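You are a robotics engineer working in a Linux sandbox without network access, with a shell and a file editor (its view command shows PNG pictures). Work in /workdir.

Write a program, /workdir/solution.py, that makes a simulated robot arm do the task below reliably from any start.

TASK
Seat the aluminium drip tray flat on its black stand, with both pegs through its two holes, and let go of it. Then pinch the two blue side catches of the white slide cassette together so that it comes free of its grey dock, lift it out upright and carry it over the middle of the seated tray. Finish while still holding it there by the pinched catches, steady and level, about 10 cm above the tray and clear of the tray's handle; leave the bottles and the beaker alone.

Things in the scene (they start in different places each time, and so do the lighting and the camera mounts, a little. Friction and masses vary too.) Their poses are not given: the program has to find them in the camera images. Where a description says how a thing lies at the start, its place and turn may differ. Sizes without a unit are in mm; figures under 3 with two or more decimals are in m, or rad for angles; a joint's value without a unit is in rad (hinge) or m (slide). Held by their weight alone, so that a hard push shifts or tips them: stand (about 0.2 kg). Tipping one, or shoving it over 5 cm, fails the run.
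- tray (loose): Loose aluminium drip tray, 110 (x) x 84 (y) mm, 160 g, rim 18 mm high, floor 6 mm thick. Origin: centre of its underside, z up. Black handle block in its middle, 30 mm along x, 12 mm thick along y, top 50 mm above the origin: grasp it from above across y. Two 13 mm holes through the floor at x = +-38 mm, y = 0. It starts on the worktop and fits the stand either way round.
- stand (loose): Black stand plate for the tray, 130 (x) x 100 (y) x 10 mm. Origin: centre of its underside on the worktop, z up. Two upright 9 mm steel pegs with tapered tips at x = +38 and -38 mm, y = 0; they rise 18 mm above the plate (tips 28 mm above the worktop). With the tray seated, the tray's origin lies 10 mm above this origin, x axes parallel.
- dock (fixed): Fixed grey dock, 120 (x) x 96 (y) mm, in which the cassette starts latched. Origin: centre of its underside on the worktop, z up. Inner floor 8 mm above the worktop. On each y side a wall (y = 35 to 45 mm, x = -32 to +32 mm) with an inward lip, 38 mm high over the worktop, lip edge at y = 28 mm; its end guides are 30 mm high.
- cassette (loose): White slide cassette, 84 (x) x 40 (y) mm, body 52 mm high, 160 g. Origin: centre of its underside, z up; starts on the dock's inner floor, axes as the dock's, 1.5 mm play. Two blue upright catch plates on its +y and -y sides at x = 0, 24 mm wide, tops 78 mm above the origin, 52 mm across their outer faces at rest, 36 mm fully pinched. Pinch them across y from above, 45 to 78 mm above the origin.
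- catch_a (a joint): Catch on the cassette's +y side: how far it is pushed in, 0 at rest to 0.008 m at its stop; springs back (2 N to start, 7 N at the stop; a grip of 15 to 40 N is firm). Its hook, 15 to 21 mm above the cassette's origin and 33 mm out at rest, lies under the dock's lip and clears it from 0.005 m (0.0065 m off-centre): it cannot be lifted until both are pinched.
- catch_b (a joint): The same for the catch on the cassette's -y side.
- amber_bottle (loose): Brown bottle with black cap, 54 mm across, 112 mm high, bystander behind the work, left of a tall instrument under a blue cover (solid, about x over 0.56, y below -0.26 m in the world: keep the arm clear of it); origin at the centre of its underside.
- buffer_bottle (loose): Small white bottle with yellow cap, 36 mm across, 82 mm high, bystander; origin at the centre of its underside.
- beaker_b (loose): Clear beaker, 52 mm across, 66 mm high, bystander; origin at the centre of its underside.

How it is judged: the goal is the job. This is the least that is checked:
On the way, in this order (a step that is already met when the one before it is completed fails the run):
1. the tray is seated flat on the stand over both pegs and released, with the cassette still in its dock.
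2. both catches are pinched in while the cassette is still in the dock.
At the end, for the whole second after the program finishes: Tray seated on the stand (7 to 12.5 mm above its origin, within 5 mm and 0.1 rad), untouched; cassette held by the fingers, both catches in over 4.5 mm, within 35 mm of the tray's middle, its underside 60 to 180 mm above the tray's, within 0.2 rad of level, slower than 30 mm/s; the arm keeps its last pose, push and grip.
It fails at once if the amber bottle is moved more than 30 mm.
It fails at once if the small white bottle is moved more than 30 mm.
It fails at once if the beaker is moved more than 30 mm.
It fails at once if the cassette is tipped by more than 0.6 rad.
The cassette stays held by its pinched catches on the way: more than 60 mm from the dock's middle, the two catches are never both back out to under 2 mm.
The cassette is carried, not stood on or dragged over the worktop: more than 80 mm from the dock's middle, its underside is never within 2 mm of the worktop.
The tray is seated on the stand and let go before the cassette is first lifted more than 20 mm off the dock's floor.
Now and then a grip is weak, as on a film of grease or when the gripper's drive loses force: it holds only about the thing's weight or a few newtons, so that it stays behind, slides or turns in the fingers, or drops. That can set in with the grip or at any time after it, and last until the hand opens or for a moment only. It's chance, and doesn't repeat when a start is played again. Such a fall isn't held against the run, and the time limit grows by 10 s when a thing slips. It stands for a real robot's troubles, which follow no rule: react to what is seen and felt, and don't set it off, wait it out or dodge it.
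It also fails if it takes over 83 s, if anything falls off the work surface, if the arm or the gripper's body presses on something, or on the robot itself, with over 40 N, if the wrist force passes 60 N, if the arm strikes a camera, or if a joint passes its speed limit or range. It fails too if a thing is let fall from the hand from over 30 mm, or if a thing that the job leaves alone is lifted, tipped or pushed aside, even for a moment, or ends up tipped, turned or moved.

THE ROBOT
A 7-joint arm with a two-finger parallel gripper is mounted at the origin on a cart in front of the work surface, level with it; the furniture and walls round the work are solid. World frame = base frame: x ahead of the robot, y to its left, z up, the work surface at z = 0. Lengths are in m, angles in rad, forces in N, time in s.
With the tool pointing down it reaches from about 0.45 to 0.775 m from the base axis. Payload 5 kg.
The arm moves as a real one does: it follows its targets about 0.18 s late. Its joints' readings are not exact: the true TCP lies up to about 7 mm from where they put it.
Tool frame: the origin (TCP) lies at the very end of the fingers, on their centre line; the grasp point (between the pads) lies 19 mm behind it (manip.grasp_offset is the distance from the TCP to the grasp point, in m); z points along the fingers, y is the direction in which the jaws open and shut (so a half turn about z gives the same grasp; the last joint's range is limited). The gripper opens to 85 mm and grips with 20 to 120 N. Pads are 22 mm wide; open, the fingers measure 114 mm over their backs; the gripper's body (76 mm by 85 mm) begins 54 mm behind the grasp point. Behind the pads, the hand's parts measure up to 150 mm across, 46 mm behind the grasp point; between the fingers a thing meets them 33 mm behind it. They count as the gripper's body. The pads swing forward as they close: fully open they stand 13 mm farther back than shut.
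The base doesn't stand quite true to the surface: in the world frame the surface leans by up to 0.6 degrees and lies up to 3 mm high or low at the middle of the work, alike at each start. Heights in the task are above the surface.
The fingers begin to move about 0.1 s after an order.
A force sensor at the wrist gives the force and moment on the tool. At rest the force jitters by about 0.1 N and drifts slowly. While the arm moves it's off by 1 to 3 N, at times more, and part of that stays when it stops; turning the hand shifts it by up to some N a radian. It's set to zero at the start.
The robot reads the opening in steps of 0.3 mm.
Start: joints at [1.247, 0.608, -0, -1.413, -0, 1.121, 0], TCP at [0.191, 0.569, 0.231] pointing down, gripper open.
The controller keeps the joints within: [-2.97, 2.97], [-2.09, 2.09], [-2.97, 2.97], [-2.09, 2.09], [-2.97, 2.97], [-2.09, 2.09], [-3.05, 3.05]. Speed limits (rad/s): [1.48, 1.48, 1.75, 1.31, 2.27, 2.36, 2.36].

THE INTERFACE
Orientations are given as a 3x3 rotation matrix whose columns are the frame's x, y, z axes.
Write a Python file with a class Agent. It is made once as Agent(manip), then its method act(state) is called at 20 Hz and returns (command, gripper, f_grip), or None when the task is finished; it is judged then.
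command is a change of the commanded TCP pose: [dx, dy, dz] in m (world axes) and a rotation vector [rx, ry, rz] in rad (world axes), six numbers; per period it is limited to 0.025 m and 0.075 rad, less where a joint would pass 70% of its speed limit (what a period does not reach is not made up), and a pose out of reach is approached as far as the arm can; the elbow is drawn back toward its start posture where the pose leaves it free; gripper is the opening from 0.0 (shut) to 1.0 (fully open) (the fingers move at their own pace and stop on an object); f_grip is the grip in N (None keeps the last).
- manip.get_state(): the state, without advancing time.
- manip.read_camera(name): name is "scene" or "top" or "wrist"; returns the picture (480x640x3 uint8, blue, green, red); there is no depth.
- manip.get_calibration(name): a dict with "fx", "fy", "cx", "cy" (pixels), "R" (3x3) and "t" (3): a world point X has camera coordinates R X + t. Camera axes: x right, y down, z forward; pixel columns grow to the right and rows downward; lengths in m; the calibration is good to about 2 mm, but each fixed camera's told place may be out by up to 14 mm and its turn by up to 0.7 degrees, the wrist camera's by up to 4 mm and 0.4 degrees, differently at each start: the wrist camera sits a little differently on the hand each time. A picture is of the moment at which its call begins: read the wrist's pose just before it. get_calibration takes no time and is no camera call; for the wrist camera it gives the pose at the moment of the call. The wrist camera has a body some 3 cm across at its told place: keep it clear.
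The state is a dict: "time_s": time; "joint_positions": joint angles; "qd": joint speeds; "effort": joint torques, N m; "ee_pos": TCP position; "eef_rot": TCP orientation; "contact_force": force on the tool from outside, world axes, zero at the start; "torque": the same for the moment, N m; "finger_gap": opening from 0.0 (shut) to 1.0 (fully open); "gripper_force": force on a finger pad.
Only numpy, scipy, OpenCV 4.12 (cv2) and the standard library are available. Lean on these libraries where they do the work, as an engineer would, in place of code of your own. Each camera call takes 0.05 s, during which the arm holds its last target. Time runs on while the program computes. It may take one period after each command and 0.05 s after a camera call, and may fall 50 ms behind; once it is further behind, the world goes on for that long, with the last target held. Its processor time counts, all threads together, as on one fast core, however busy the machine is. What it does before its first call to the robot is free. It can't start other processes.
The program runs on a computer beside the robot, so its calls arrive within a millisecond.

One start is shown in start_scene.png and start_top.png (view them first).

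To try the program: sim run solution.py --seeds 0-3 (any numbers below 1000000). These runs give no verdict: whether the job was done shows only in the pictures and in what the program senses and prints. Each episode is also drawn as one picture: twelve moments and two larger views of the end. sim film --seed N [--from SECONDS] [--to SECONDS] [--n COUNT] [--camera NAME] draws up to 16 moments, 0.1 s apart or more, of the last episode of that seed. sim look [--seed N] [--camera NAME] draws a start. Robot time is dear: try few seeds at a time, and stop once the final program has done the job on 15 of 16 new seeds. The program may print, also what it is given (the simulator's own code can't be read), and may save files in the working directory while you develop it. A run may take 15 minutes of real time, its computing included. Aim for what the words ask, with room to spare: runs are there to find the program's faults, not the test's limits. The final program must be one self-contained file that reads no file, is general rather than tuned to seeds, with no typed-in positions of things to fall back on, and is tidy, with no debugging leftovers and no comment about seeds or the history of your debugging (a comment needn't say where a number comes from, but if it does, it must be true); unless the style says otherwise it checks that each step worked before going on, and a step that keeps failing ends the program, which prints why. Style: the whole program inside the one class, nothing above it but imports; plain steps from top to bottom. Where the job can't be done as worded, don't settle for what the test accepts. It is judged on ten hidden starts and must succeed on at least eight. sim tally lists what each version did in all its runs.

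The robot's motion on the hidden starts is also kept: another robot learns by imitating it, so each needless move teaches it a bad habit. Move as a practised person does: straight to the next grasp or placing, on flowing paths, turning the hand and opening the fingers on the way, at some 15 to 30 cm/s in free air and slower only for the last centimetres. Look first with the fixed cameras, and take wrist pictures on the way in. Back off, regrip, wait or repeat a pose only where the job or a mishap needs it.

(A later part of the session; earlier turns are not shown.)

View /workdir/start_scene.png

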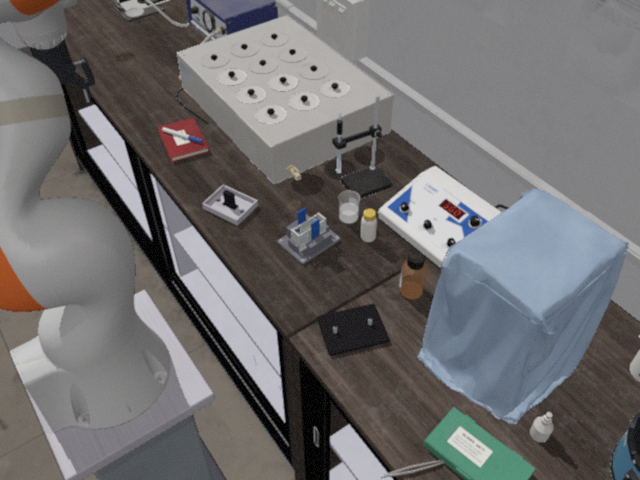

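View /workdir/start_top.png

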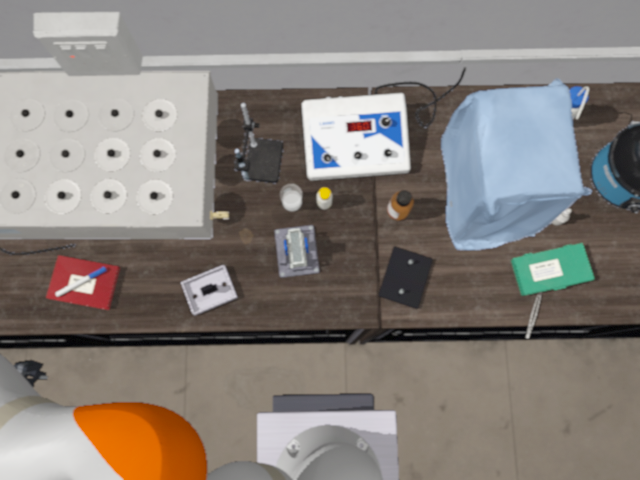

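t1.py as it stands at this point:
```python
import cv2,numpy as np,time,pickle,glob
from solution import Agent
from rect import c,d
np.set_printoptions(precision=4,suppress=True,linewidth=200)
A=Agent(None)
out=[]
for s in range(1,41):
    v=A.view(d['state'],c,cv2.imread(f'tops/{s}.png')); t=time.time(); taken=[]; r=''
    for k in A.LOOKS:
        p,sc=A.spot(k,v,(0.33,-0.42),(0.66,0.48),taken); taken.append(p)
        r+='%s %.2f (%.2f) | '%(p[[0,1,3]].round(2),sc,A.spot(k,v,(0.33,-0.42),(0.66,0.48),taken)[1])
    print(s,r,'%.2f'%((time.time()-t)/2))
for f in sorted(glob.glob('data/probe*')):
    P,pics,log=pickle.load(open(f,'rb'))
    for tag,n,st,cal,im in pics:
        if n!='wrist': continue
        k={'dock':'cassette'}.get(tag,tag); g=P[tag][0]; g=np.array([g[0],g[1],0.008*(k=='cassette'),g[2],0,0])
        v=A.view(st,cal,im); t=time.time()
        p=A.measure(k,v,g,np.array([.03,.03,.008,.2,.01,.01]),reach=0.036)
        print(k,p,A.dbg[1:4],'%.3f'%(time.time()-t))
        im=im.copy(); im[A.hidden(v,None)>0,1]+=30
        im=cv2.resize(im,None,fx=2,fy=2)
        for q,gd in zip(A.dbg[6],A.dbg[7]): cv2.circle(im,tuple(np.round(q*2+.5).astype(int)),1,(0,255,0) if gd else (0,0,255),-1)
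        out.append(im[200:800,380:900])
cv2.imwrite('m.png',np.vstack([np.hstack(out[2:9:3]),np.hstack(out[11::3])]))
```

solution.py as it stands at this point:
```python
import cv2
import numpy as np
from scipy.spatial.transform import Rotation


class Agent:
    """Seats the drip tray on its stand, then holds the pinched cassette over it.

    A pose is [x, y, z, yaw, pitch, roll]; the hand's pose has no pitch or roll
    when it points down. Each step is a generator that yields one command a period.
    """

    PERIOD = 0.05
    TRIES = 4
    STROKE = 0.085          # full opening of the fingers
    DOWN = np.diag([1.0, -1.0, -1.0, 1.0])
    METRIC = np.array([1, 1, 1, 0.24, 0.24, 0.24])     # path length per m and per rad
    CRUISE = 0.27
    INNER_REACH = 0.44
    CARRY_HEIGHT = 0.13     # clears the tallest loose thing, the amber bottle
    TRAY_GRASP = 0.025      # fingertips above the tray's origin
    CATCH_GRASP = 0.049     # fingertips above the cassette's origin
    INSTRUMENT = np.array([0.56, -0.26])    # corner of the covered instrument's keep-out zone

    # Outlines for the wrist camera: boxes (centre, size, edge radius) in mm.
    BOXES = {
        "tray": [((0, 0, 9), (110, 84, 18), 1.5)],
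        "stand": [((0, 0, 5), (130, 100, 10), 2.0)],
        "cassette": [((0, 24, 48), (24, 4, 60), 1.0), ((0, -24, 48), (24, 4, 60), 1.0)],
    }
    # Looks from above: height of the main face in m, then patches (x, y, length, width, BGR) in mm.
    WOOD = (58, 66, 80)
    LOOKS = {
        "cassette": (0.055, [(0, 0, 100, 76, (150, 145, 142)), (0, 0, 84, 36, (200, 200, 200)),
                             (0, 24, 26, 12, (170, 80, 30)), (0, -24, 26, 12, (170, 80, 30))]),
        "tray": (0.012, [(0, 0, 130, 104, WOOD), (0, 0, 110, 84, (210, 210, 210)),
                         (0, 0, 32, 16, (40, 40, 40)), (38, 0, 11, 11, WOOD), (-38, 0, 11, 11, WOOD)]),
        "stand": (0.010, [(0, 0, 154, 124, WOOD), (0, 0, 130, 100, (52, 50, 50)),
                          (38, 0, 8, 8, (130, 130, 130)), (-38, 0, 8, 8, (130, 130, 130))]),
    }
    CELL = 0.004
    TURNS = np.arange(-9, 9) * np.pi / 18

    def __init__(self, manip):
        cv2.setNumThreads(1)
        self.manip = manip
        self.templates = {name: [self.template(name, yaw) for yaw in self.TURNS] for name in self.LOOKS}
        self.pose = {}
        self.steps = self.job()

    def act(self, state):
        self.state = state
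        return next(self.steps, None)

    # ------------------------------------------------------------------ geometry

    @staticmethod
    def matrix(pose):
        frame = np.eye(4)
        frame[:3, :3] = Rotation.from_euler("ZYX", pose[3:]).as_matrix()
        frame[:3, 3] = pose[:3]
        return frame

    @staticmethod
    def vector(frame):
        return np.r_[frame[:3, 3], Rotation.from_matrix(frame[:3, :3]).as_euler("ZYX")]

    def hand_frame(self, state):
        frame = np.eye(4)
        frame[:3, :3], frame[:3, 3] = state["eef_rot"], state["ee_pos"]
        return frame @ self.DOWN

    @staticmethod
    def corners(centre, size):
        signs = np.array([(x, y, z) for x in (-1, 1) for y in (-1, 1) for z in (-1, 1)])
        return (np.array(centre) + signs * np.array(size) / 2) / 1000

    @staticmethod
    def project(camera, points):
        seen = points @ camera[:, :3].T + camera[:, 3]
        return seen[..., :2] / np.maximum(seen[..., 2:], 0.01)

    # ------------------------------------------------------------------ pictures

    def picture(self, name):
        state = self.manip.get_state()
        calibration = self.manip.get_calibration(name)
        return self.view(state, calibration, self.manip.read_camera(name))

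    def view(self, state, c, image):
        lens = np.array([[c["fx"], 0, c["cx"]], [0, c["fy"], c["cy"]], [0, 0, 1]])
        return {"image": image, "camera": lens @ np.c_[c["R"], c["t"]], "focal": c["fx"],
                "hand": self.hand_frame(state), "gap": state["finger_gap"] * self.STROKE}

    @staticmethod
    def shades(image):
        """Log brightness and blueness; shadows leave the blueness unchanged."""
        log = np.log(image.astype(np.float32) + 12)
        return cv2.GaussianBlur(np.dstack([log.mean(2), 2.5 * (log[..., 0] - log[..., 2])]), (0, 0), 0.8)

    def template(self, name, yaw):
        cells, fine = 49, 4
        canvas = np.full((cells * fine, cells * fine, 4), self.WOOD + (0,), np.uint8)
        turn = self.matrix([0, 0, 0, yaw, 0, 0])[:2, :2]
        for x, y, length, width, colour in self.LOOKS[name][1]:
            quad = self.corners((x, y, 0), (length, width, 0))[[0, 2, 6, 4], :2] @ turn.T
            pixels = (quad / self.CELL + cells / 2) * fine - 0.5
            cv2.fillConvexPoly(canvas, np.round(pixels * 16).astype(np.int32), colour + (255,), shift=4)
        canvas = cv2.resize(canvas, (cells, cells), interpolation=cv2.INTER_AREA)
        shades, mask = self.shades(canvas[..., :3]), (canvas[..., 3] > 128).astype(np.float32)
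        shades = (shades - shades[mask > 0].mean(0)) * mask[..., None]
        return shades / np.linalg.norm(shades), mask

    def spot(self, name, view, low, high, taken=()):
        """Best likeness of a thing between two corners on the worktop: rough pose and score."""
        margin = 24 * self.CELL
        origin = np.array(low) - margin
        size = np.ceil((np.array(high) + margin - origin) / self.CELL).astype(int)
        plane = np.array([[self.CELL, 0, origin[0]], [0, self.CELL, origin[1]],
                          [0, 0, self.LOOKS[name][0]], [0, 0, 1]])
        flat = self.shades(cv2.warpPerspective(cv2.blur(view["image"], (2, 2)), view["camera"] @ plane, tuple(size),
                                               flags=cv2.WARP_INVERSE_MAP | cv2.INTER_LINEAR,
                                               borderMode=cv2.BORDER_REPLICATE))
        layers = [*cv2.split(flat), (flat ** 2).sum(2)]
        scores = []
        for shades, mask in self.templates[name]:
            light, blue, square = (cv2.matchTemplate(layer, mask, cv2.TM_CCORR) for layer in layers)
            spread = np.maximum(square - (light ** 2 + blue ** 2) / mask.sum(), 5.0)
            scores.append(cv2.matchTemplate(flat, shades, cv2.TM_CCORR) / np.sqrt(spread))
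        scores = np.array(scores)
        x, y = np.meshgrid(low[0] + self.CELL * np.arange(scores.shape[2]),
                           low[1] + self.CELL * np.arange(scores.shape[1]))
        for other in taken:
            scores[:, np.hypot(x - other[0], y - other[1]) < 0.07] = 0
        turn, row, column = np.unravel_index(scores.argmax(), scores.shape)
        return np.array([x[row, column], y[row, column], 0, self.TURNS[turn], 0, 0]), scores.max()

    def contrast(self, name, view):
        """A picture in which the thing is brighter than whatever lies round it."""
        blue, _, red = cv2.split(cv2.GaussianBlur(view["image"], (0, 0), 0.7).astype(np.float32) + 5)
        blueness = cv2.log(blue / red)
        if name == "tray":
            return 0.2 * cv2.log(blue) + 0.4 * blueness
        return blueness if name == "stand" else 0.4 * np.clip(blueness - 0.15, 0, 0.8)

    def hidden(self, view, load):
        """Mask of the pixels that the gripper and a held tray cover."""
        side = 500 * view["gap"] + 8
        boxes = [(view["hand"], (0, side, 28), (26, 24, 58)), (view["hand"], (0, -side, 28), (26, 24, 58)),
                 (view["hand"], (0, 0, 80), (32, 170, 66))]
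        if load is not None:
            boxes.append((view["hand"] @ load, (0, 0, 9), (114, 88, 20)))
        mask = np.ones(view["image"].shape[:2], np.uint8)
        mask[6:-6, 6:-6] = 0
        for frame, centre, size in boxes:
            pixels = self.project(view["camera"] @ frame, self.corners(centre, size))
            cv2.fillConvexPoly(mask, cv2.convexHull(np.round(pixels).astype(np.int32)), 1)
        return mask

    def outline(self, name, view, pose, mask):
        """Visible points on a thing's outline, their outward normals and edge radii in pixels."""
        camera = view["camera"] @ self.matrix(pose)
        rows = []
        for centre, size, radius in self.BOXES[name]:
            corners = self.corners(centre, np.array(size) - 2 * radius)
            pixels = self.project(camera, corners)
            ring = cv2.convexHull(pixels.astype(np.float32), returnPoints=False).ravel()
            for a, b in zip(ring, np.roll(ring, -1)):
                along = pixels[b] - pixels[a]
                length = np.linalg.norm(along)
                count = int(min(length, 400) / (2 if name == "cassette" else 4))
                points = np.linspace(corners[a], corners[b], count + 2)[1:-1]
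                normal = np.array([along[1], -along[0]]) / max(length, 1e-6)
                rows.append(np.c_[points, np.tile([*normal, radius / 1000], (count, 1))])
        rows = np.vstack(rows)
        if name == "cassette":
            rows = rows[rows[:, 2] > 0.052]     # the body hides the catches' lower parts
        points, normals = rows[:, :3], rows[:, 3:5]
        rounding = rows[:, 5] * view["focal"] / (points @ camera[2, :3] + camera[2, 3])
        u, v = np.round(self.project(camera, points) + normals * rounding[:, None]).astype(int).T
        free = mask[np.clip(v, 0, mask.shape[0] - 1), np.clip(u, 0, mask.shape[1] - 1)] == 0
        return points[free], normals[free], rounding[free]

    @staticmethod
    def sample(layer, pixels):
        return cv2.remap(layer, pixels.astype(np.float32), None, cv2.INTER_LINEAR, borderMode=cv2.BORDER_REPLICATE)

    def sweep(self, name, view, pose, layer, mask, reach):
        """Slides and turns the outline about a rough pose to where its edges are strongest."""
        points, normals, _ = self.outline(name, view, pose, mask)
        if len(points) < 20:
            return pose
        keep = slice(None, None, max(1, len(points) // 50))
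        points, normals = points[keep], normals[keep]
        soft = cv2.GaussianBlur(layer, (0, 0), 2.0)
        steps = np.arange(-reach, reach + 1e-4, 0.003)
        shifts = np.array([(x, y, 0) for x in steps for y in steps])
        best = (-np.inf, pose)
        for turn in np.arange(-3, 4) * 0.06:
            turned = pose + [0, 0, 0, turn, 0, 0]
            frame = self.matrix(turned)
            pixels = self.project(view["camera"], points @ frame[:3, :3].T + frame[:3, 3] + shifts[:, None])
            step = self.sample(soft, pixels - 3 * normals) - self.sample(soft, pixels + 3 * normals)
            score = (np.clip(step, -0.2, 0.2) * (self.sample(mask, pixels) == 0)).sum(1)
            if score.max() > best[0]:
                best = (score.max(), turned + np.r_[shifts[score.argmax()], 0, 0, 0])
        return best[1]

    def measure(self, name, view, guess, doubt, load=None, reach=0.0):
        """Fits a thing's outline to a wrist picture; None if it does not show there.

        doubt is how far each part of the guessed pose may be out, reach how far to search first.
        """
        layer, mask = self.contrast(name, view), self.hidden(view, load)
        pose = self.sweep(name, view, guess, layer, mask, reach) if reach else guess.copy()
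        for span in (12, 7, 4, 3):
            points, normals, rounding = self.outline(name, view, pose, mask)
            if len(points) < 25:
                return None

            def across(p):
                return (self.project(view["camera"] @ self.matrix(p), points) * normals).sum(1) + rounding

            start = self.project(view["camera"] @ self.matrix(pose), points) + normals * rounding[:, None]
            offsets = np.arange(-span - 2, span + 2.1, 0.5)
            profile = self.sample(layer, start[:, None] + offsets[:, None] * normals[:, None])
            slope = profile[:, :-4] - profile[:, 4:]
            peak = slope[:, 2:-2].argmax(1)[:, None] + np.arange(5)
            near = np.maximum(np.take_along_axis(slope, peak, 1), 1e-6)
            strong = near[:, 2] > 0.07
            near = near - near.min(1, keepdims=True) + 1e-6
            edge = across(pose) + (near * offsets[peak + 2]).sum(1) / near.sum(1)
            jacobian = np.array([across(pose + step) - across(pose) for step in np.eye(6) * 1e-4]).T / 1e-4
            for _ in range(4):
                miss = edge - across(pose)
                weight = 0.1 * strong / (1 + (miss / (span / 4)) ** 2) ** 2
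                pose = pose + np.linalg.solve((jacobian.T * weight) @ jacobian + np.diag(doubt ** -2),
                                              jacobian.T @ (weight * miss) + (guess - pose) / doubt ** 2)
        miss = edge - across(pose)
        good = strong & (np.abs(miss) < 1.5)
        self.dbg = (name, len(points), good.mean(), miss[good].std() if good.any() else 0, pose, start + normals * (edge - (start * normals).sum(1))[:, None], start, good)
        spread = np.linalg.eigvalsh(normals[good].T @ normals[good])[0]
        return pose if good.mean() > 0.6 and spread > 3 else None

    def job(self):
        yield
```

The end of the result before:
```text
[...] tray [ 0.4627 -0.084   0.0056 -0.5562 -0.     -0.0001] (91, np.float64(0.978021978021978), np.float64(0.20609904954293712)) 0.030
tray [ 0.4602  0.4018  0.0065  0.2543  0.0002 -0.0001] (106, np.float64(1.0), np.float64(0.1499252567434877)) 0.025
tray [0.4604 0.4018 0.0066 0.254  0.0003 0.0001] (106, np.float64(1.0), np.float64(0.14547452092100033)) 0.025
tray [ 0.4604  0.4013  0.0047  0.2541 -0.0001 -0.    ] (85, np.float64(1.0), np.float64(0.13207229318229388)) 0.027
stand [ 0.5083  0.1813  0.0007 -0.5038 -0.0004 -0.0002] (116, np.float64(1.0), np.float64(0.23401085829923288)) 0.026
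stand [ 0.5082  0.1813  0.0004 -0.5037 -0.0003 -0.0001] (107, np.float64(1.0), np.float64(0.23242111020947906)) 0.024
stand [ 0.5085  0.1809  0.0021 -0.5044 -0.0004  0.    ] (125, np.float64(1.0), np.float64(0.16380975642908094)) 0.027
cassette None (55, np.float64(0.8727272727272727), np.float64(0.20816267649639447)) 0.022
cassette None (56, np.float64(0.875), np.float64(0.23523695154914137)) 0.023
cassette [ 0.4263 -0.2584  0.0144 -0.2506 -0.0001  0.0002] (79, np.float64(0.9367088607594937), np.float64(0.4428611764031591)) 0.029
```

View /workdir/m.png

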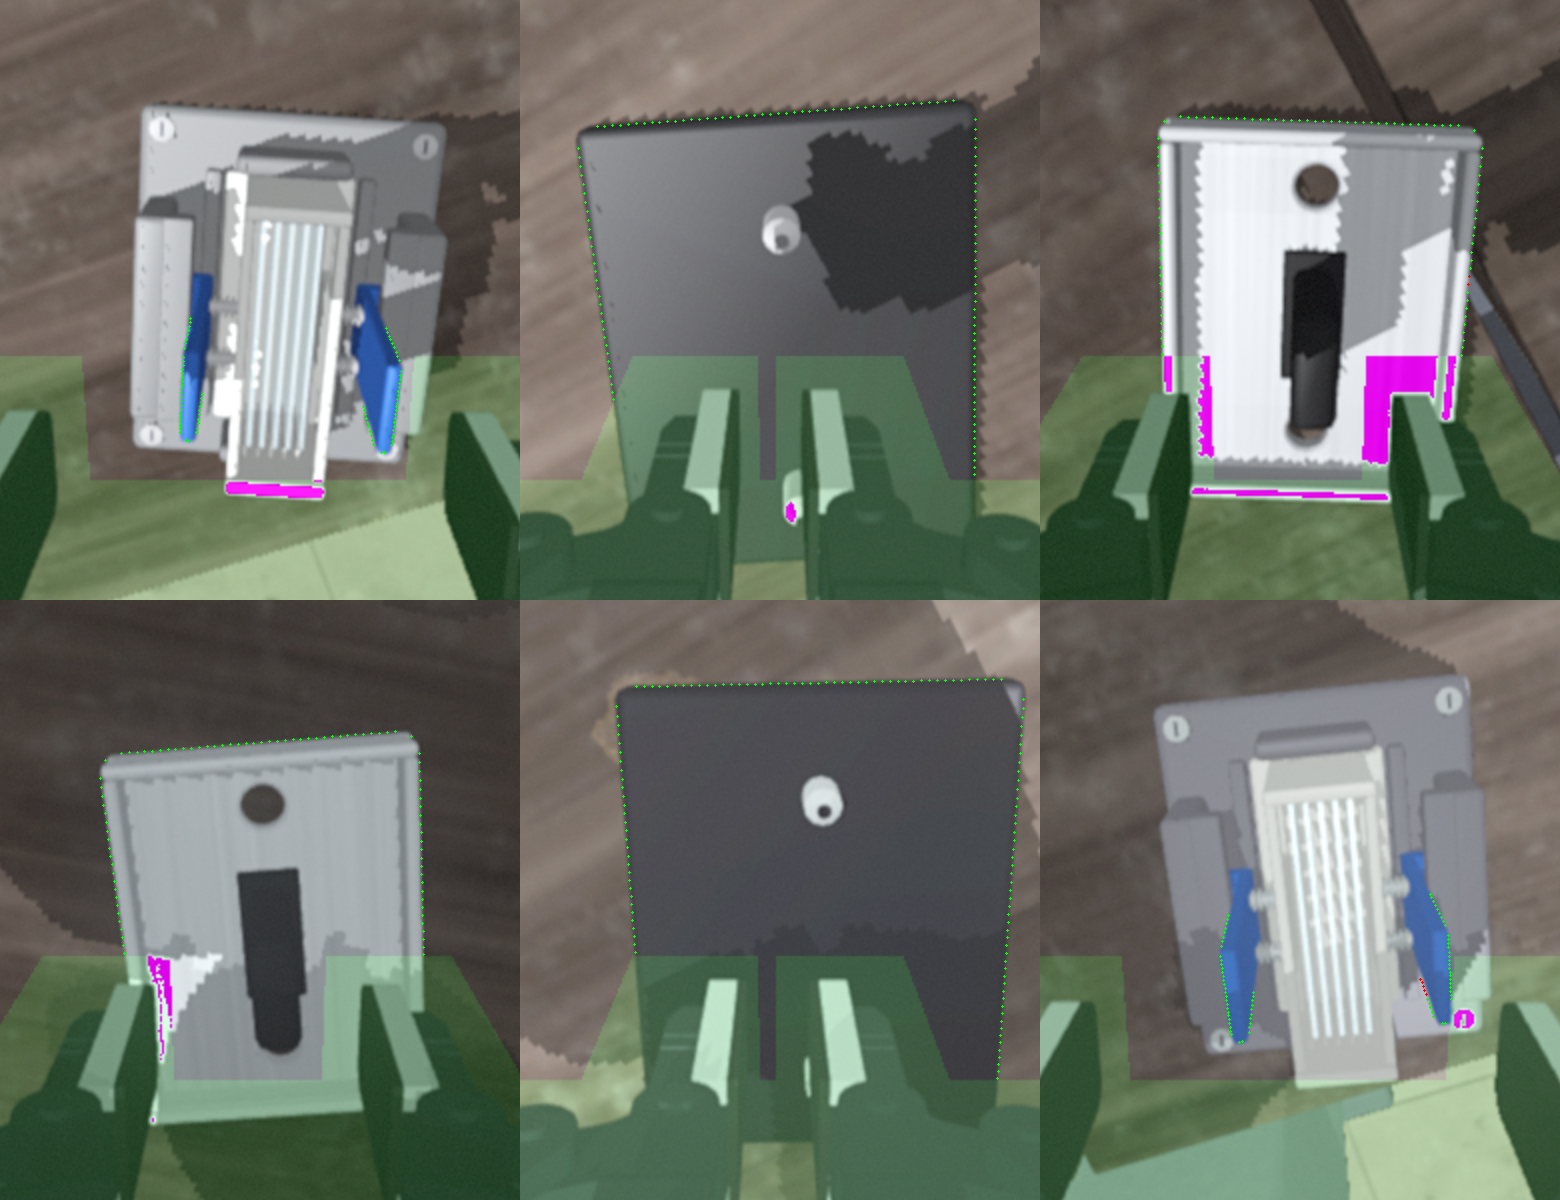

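```bash
cd /workdir; python3 - <<'E'
s=open('solution.py').read()
s=s.replace('''        rounding = rows[:, 5] * view["focal"] / (points @ camera[2, :3] + camera[2, 3])''','''        rounding = rows[:, 5] * view["focal"] / (points @ camera[2, :3] + camera[2, 3]) + self.BLEED[name]''')
s=s.replace('''    # Looks from above''','''    BLEED = {"tray": 0.65, "stand": -0.4, "cassette": 0.0}    # pixels by which blur widens each outline
    # Looks from above''')
s=s.replace('(2 if name == "cassette" else 4)','(1 if name == "cassette" else 4)')
s=s.replace('rows = rows[rows[:, 2] > 0.052] ','rows = rows[(rows[:, 2] > 0.052) | (rows[:, 0] > 0.009)] ')
open('solution.py','w').write(s)
E
cat > t2.py <<'E'
import cv2,numpy as np,time,pickle,glob
from solution import Agent
np.set_printoptions(precision=4,suppress=True,linewidth=200)
A=Agent(None)
A.BOXES['dock']=[((0,0,4),(120,96,8),1.5)];A.BLEED['dock']=0.5
oc=A.contrast
A.contrast=lambda n,v: oc('stand' if n=='dock' else n,v)
V=[]
for f in sorted(glob.glob('data/probe*')):
    P,pics,log=pickle.load(open(f,'rb'))
    for tag,n,st,cal,im in pics:
        if n=='wrist' and tag=='dock':
            g=P[tag][0]; g=np.array([g[0],g[1],0,g[2],0,0]); v=A.view(st,cal,im)
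            p=A.measure('dock',v,g,np.array([.03,.03,.008,.2,.01,.01]),reach=0.036); print(p,A.dbg[1:4]); V.append((v,g,p))
for th,zb,r,bl in [(4,18,1,0),(4,14,1,0),(4,14,1,.4),(5,14,1,0),(5,12,1,0),(4,12,1,0),(5,14,1,.4),(4,10,1,.4),(4,12,1,.4),(4,15,1,.4)]:
    A.BOXES['cassette']=[((0,s*(26-th/2),(78+zb)/2),(24,th,78-zb),r) for s in(1,-1)];A.BLEED['cassette']=bl
    print(th,zb,r,bl); out=[]
    for v,g,pd in V[1:3]+V[4:]:
        A.measure('cassette',v,g+[0,0,.008,0,0,0],np.array([.03,.03,.008,.2,.01,.01]),reach=0.036)
        print('  ',A.vector(np.linalg.inv(A.matrix(pd))@A.matrix(A.dbg[4]))[:4]*1000,np.round(A.dbg[1:4],2))
        im=cv2.resize(v['image'],None,fx=6,fy=6,interpolation=cv2.INTER_CUBIC)
        for q,gd in zip(A.dbg[6],A.dbg[7]): cv2.circle(im,tuple(np.round(q*6+2.5).astype(int)),1,(0,255,0) if gd else (0,0,255),-1)
        out.append(im[1150:2050,1600:2500])
cv2.imwrite('m.png',np.vstack([np.hstack(out[:2]),np.hstack(out[2:])]))
E
python3 t2.py
```

View /workdir/m.png

```text
[ 0.4354  0.3495 -0.     -0.4155 -0.      0.    ] (123, np.float64(0.7479674796747967), np.float64(0.16921820349268307))
[ 0.4355  0.3498  0.     -0.4164 -0.0003  0.0001] (123, np.float64(0.7479674796747967), np.float64(0.20097313545627354))
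[ 0.4362  0.35    0.0005 -0.4235 -0.0011  0.0003] (148, np.float64(0.7027027027027027), np.float64(0.5577090582311116))
None (125, np.float64(0.584), np.float64(0.25710882543151586))
None (125, np.float64(0.576), np.float64(0.23995313660869352))
None (139, np.float64(0.43884892086330934), np.float64(0.263685504569035))
4 18 1 0
   [0.4754 0.1861 8.6937 0.2183] [148.     0.91   0.36]
   [ 0.1727 -0.5019  7.4947  6.4405] [223.     0.89   0.49]
Traceback (most recent call last):
  File "/workdir/t2.py", line 20, in <module>
    print('  ',A.vector(np.linalg.inv(A.matrix(pd))@A.matrix(A.dbg[4]))[:4]*1000,np.round(A.dbg[1:4],2))
                                      ~~~~~~~~^^^^
  File "/workdir/solution.py", line 61, in matrix
    frame[:3, :3] = Rotation.from_euler("ZYX", pose[3:]).as_matrix()
                                               ~~~~^^^^
TypeError: 'NoneType' object is not subscriptable
```

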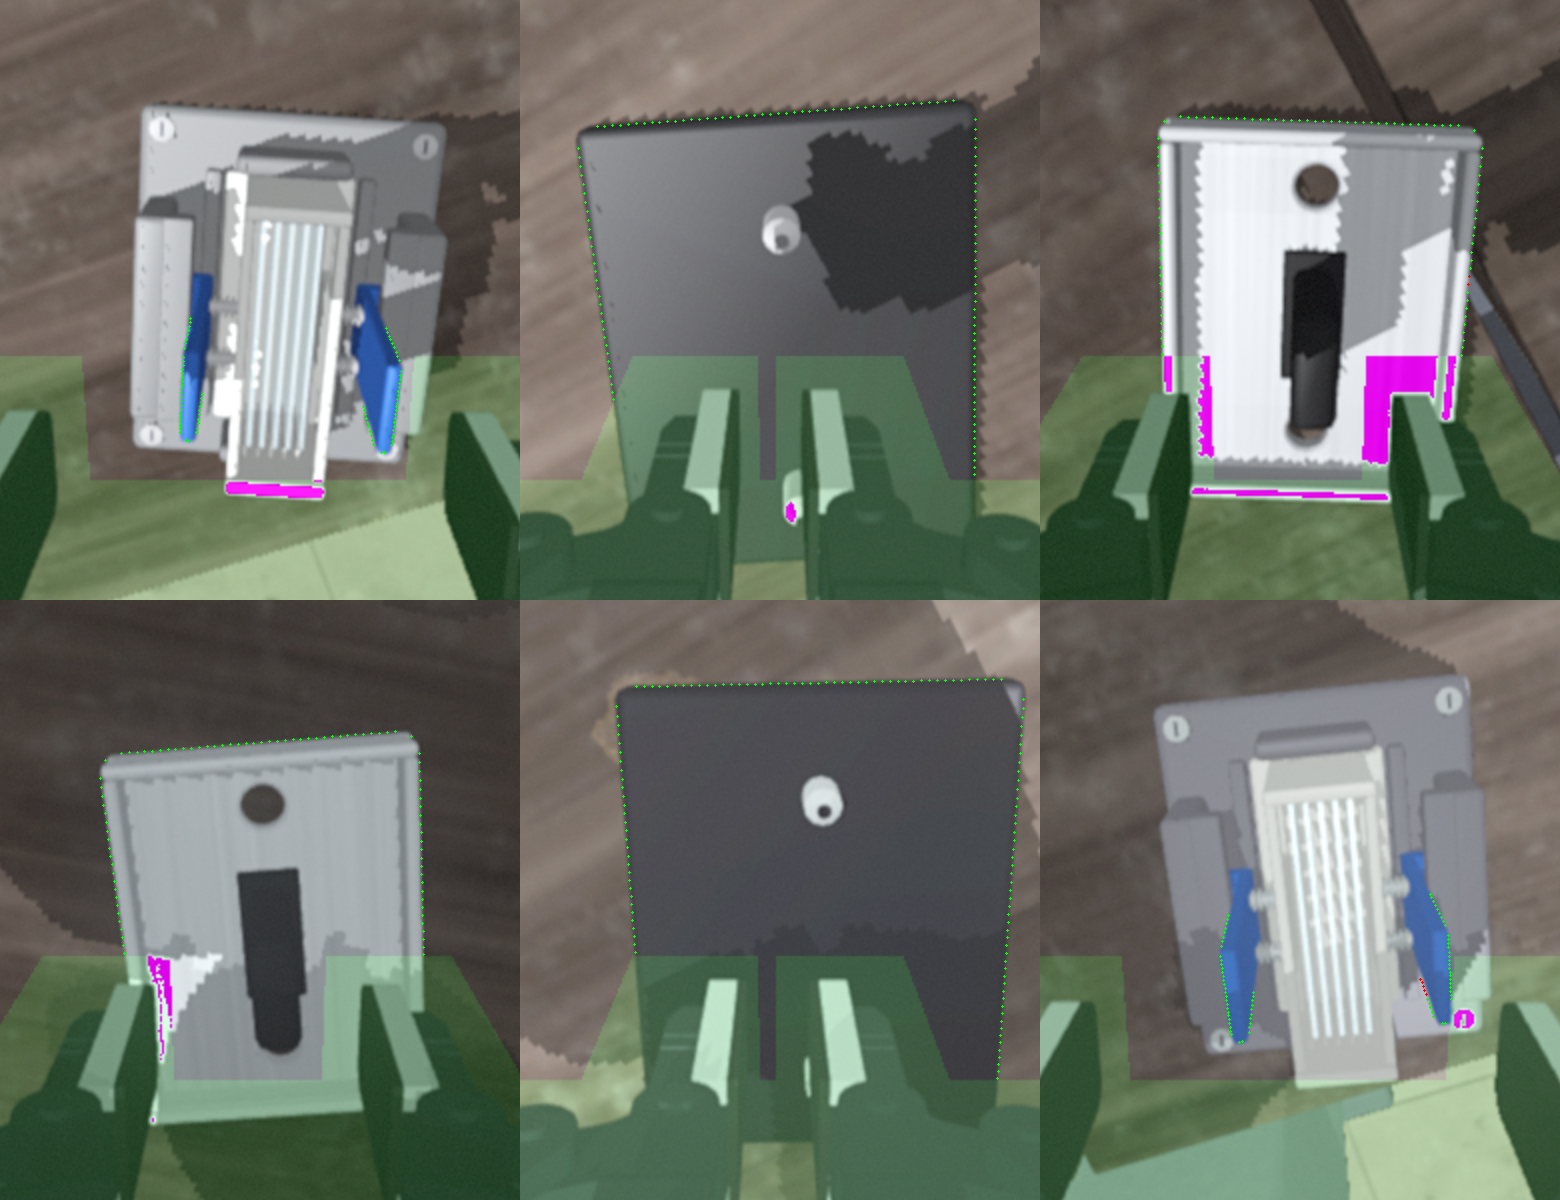

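```bash
cd /workdir; sed -i 's/V.append((v,g,p))/V.append((v,g,A.dbg[4]))/' t2.py; python3 t2.py
```

View /workdir/m.png

```text
[ 0.4354  0.3495 -0.     -0.4155 -0.      0.    ] (123, np.float64(0.7479674796747967), np.float64(0.16921820349268307))
[ 0.4355  0.3498  0.     -0.4164 -0.0003  0.0001] (123, np.float64(0.7479674796747967), np.float64(0.20097313545627354))
[ 0.4362  0.35    0.0005 -0.4235 -0.0011  0.0003] (148, np.float64(0.7027027027027027), np.float64(0.5577090582311116))
None (125, np.float64(0.584), np.float64(0.25710882543151586))
None (125, np.float64(0.576), np.float64(0.23995313660869352))
None (139, np.float64(0.43884892086330934), np.float64(0.263685504569035))
4 18 1 0
   [0.4754 0.1861 8.6937 0.2183] [148.     0.91   0.36]
   [ 0.1727 -0.5019  7.4947  6.4405] [223.     0.89   0.49]
   [ -0.4301   0.7571   8.0426 -14.3707] [148.     0.83   0.4 ]
   [ 0.4477  5.8792 17.9293 -2.6348] [218.     0.91   0.61]
4 14 1 0
   [0.4512 0.2155 8.7044 1.8653] [151.     0.89   0.41]
   [-0.0558 -0.4448  7.4579  6.4491] [223.     0.85   0.51]
   [ -0.6549   0.7989   8.166  -15.7992] [151.     0.82   0.42]
   [ 0.1933  5.8953 17.868  -5.4867] [221.     0.81   0.46]
4 14 1 0.4
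   [-0.3464  0.109   6.2284  2.1776] [147.     0.88   0.56]
   [-0.7558 -0.5941  6.0442  9.2427] [222.     0.73   0.5 ]
   [2.8129 0.7212 6.1455 8.1169] [147.     0.71   0.47]
   [-0.3764  5.9349 16.618  -7.7869] [220.     0.79   0.49]
5 14 1 0
   [0.2523 0.1966 8.4293 2.5259] [155.     0.72   0.44]
   [ 0.0091 -0.5328  7.3842 11.4187] [229.     0.66   0.44]
   [5.502  0.6866 8.0373 4.0732] [150.     0.63   0.46]
   [ 6.2082  5.9311 18.1201  9.6707] [232.     0.54   0.37]
5 12 1 0
   [0.302  0.2126 8.3706 1.6561] [155.    0.7   0.4]
   [ 4.0256 -0.4605  7.4876  9.6053] [229.     0.57   0.54]
   [  3.8779   0.7579   7.8806 -17.7507] [152.     0.61   0.51]
   [ 6.1833  5.9518 18.108  10.2534] [233.     0.54   0.37]
4 12 1 0
   [0.4916 0.2397 8.7095 2.0806] [151.     0.87   0.39]
   [-0.0074 -0.4158  7.4643  6.3697] [225.     0.83   0.5 ]
   [ -0.5127   0.8066   8.0936 -15.0445] [151.     0.78   0.42]
   [ 0.3925  5.9707 17.9159 -2.6022] [223.     0.84   0.55]
5 14 1 0.4
   [-0.4502  0.0776  5.9826  1.9384] [151.     0.71   0.44]
   [ 4.6315 -0.5932  6.2266  2.4709] [226.     0.53   0.5 ]
   [  3.7168   0.7192   5.9244 -33.989 ] [150.     0.59   0.47]
   [ 7.0237  5.9197 16.9051  9.4457] [228.     0.51   0.34]
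4 10 1 0.4
   [-0.2843  0.1137  6.2333  0.9709] [150.     0.85   0.54]
   [-0.6774 -0.587   6.0476  7.5898] [227.     0.7    0.52]
   [2.8691 0.7301 6.17   8.9134] [149.     0.68   0.46]
   [-0.2055  5.9419 16.6007 -3.6442] [223.     0.74   0.5 ]
4 12 1 0.4
   [-0.3102  0.1103  6.2246  1.4207] [149.     0.87   0.55]
   [-0.7024 -0.5722  6.0513  7.7694] [225.     0.71   0.5 ]
   [2.7841 0.7328 6.1518 8.3635] [148.     0.7    0.48]
   [-0.2079  5.9567 16.6087 -3.32  ] [221.     0.75   0.49]
4 15 1 0.4
   [-0.4007  0.1064  6.1942  2.7769] [147.     0.89   0.56]
   [-0.9389 -0.618   6.0888 12.9999] [221.     0.72   0.48]
   [ 1.4011  0.7951  6.062  -7.5552] [146.     0.75   0.63]
   [-0.36    5.9334 16.627  -8.8772] [218.     0.79   0.48]
```

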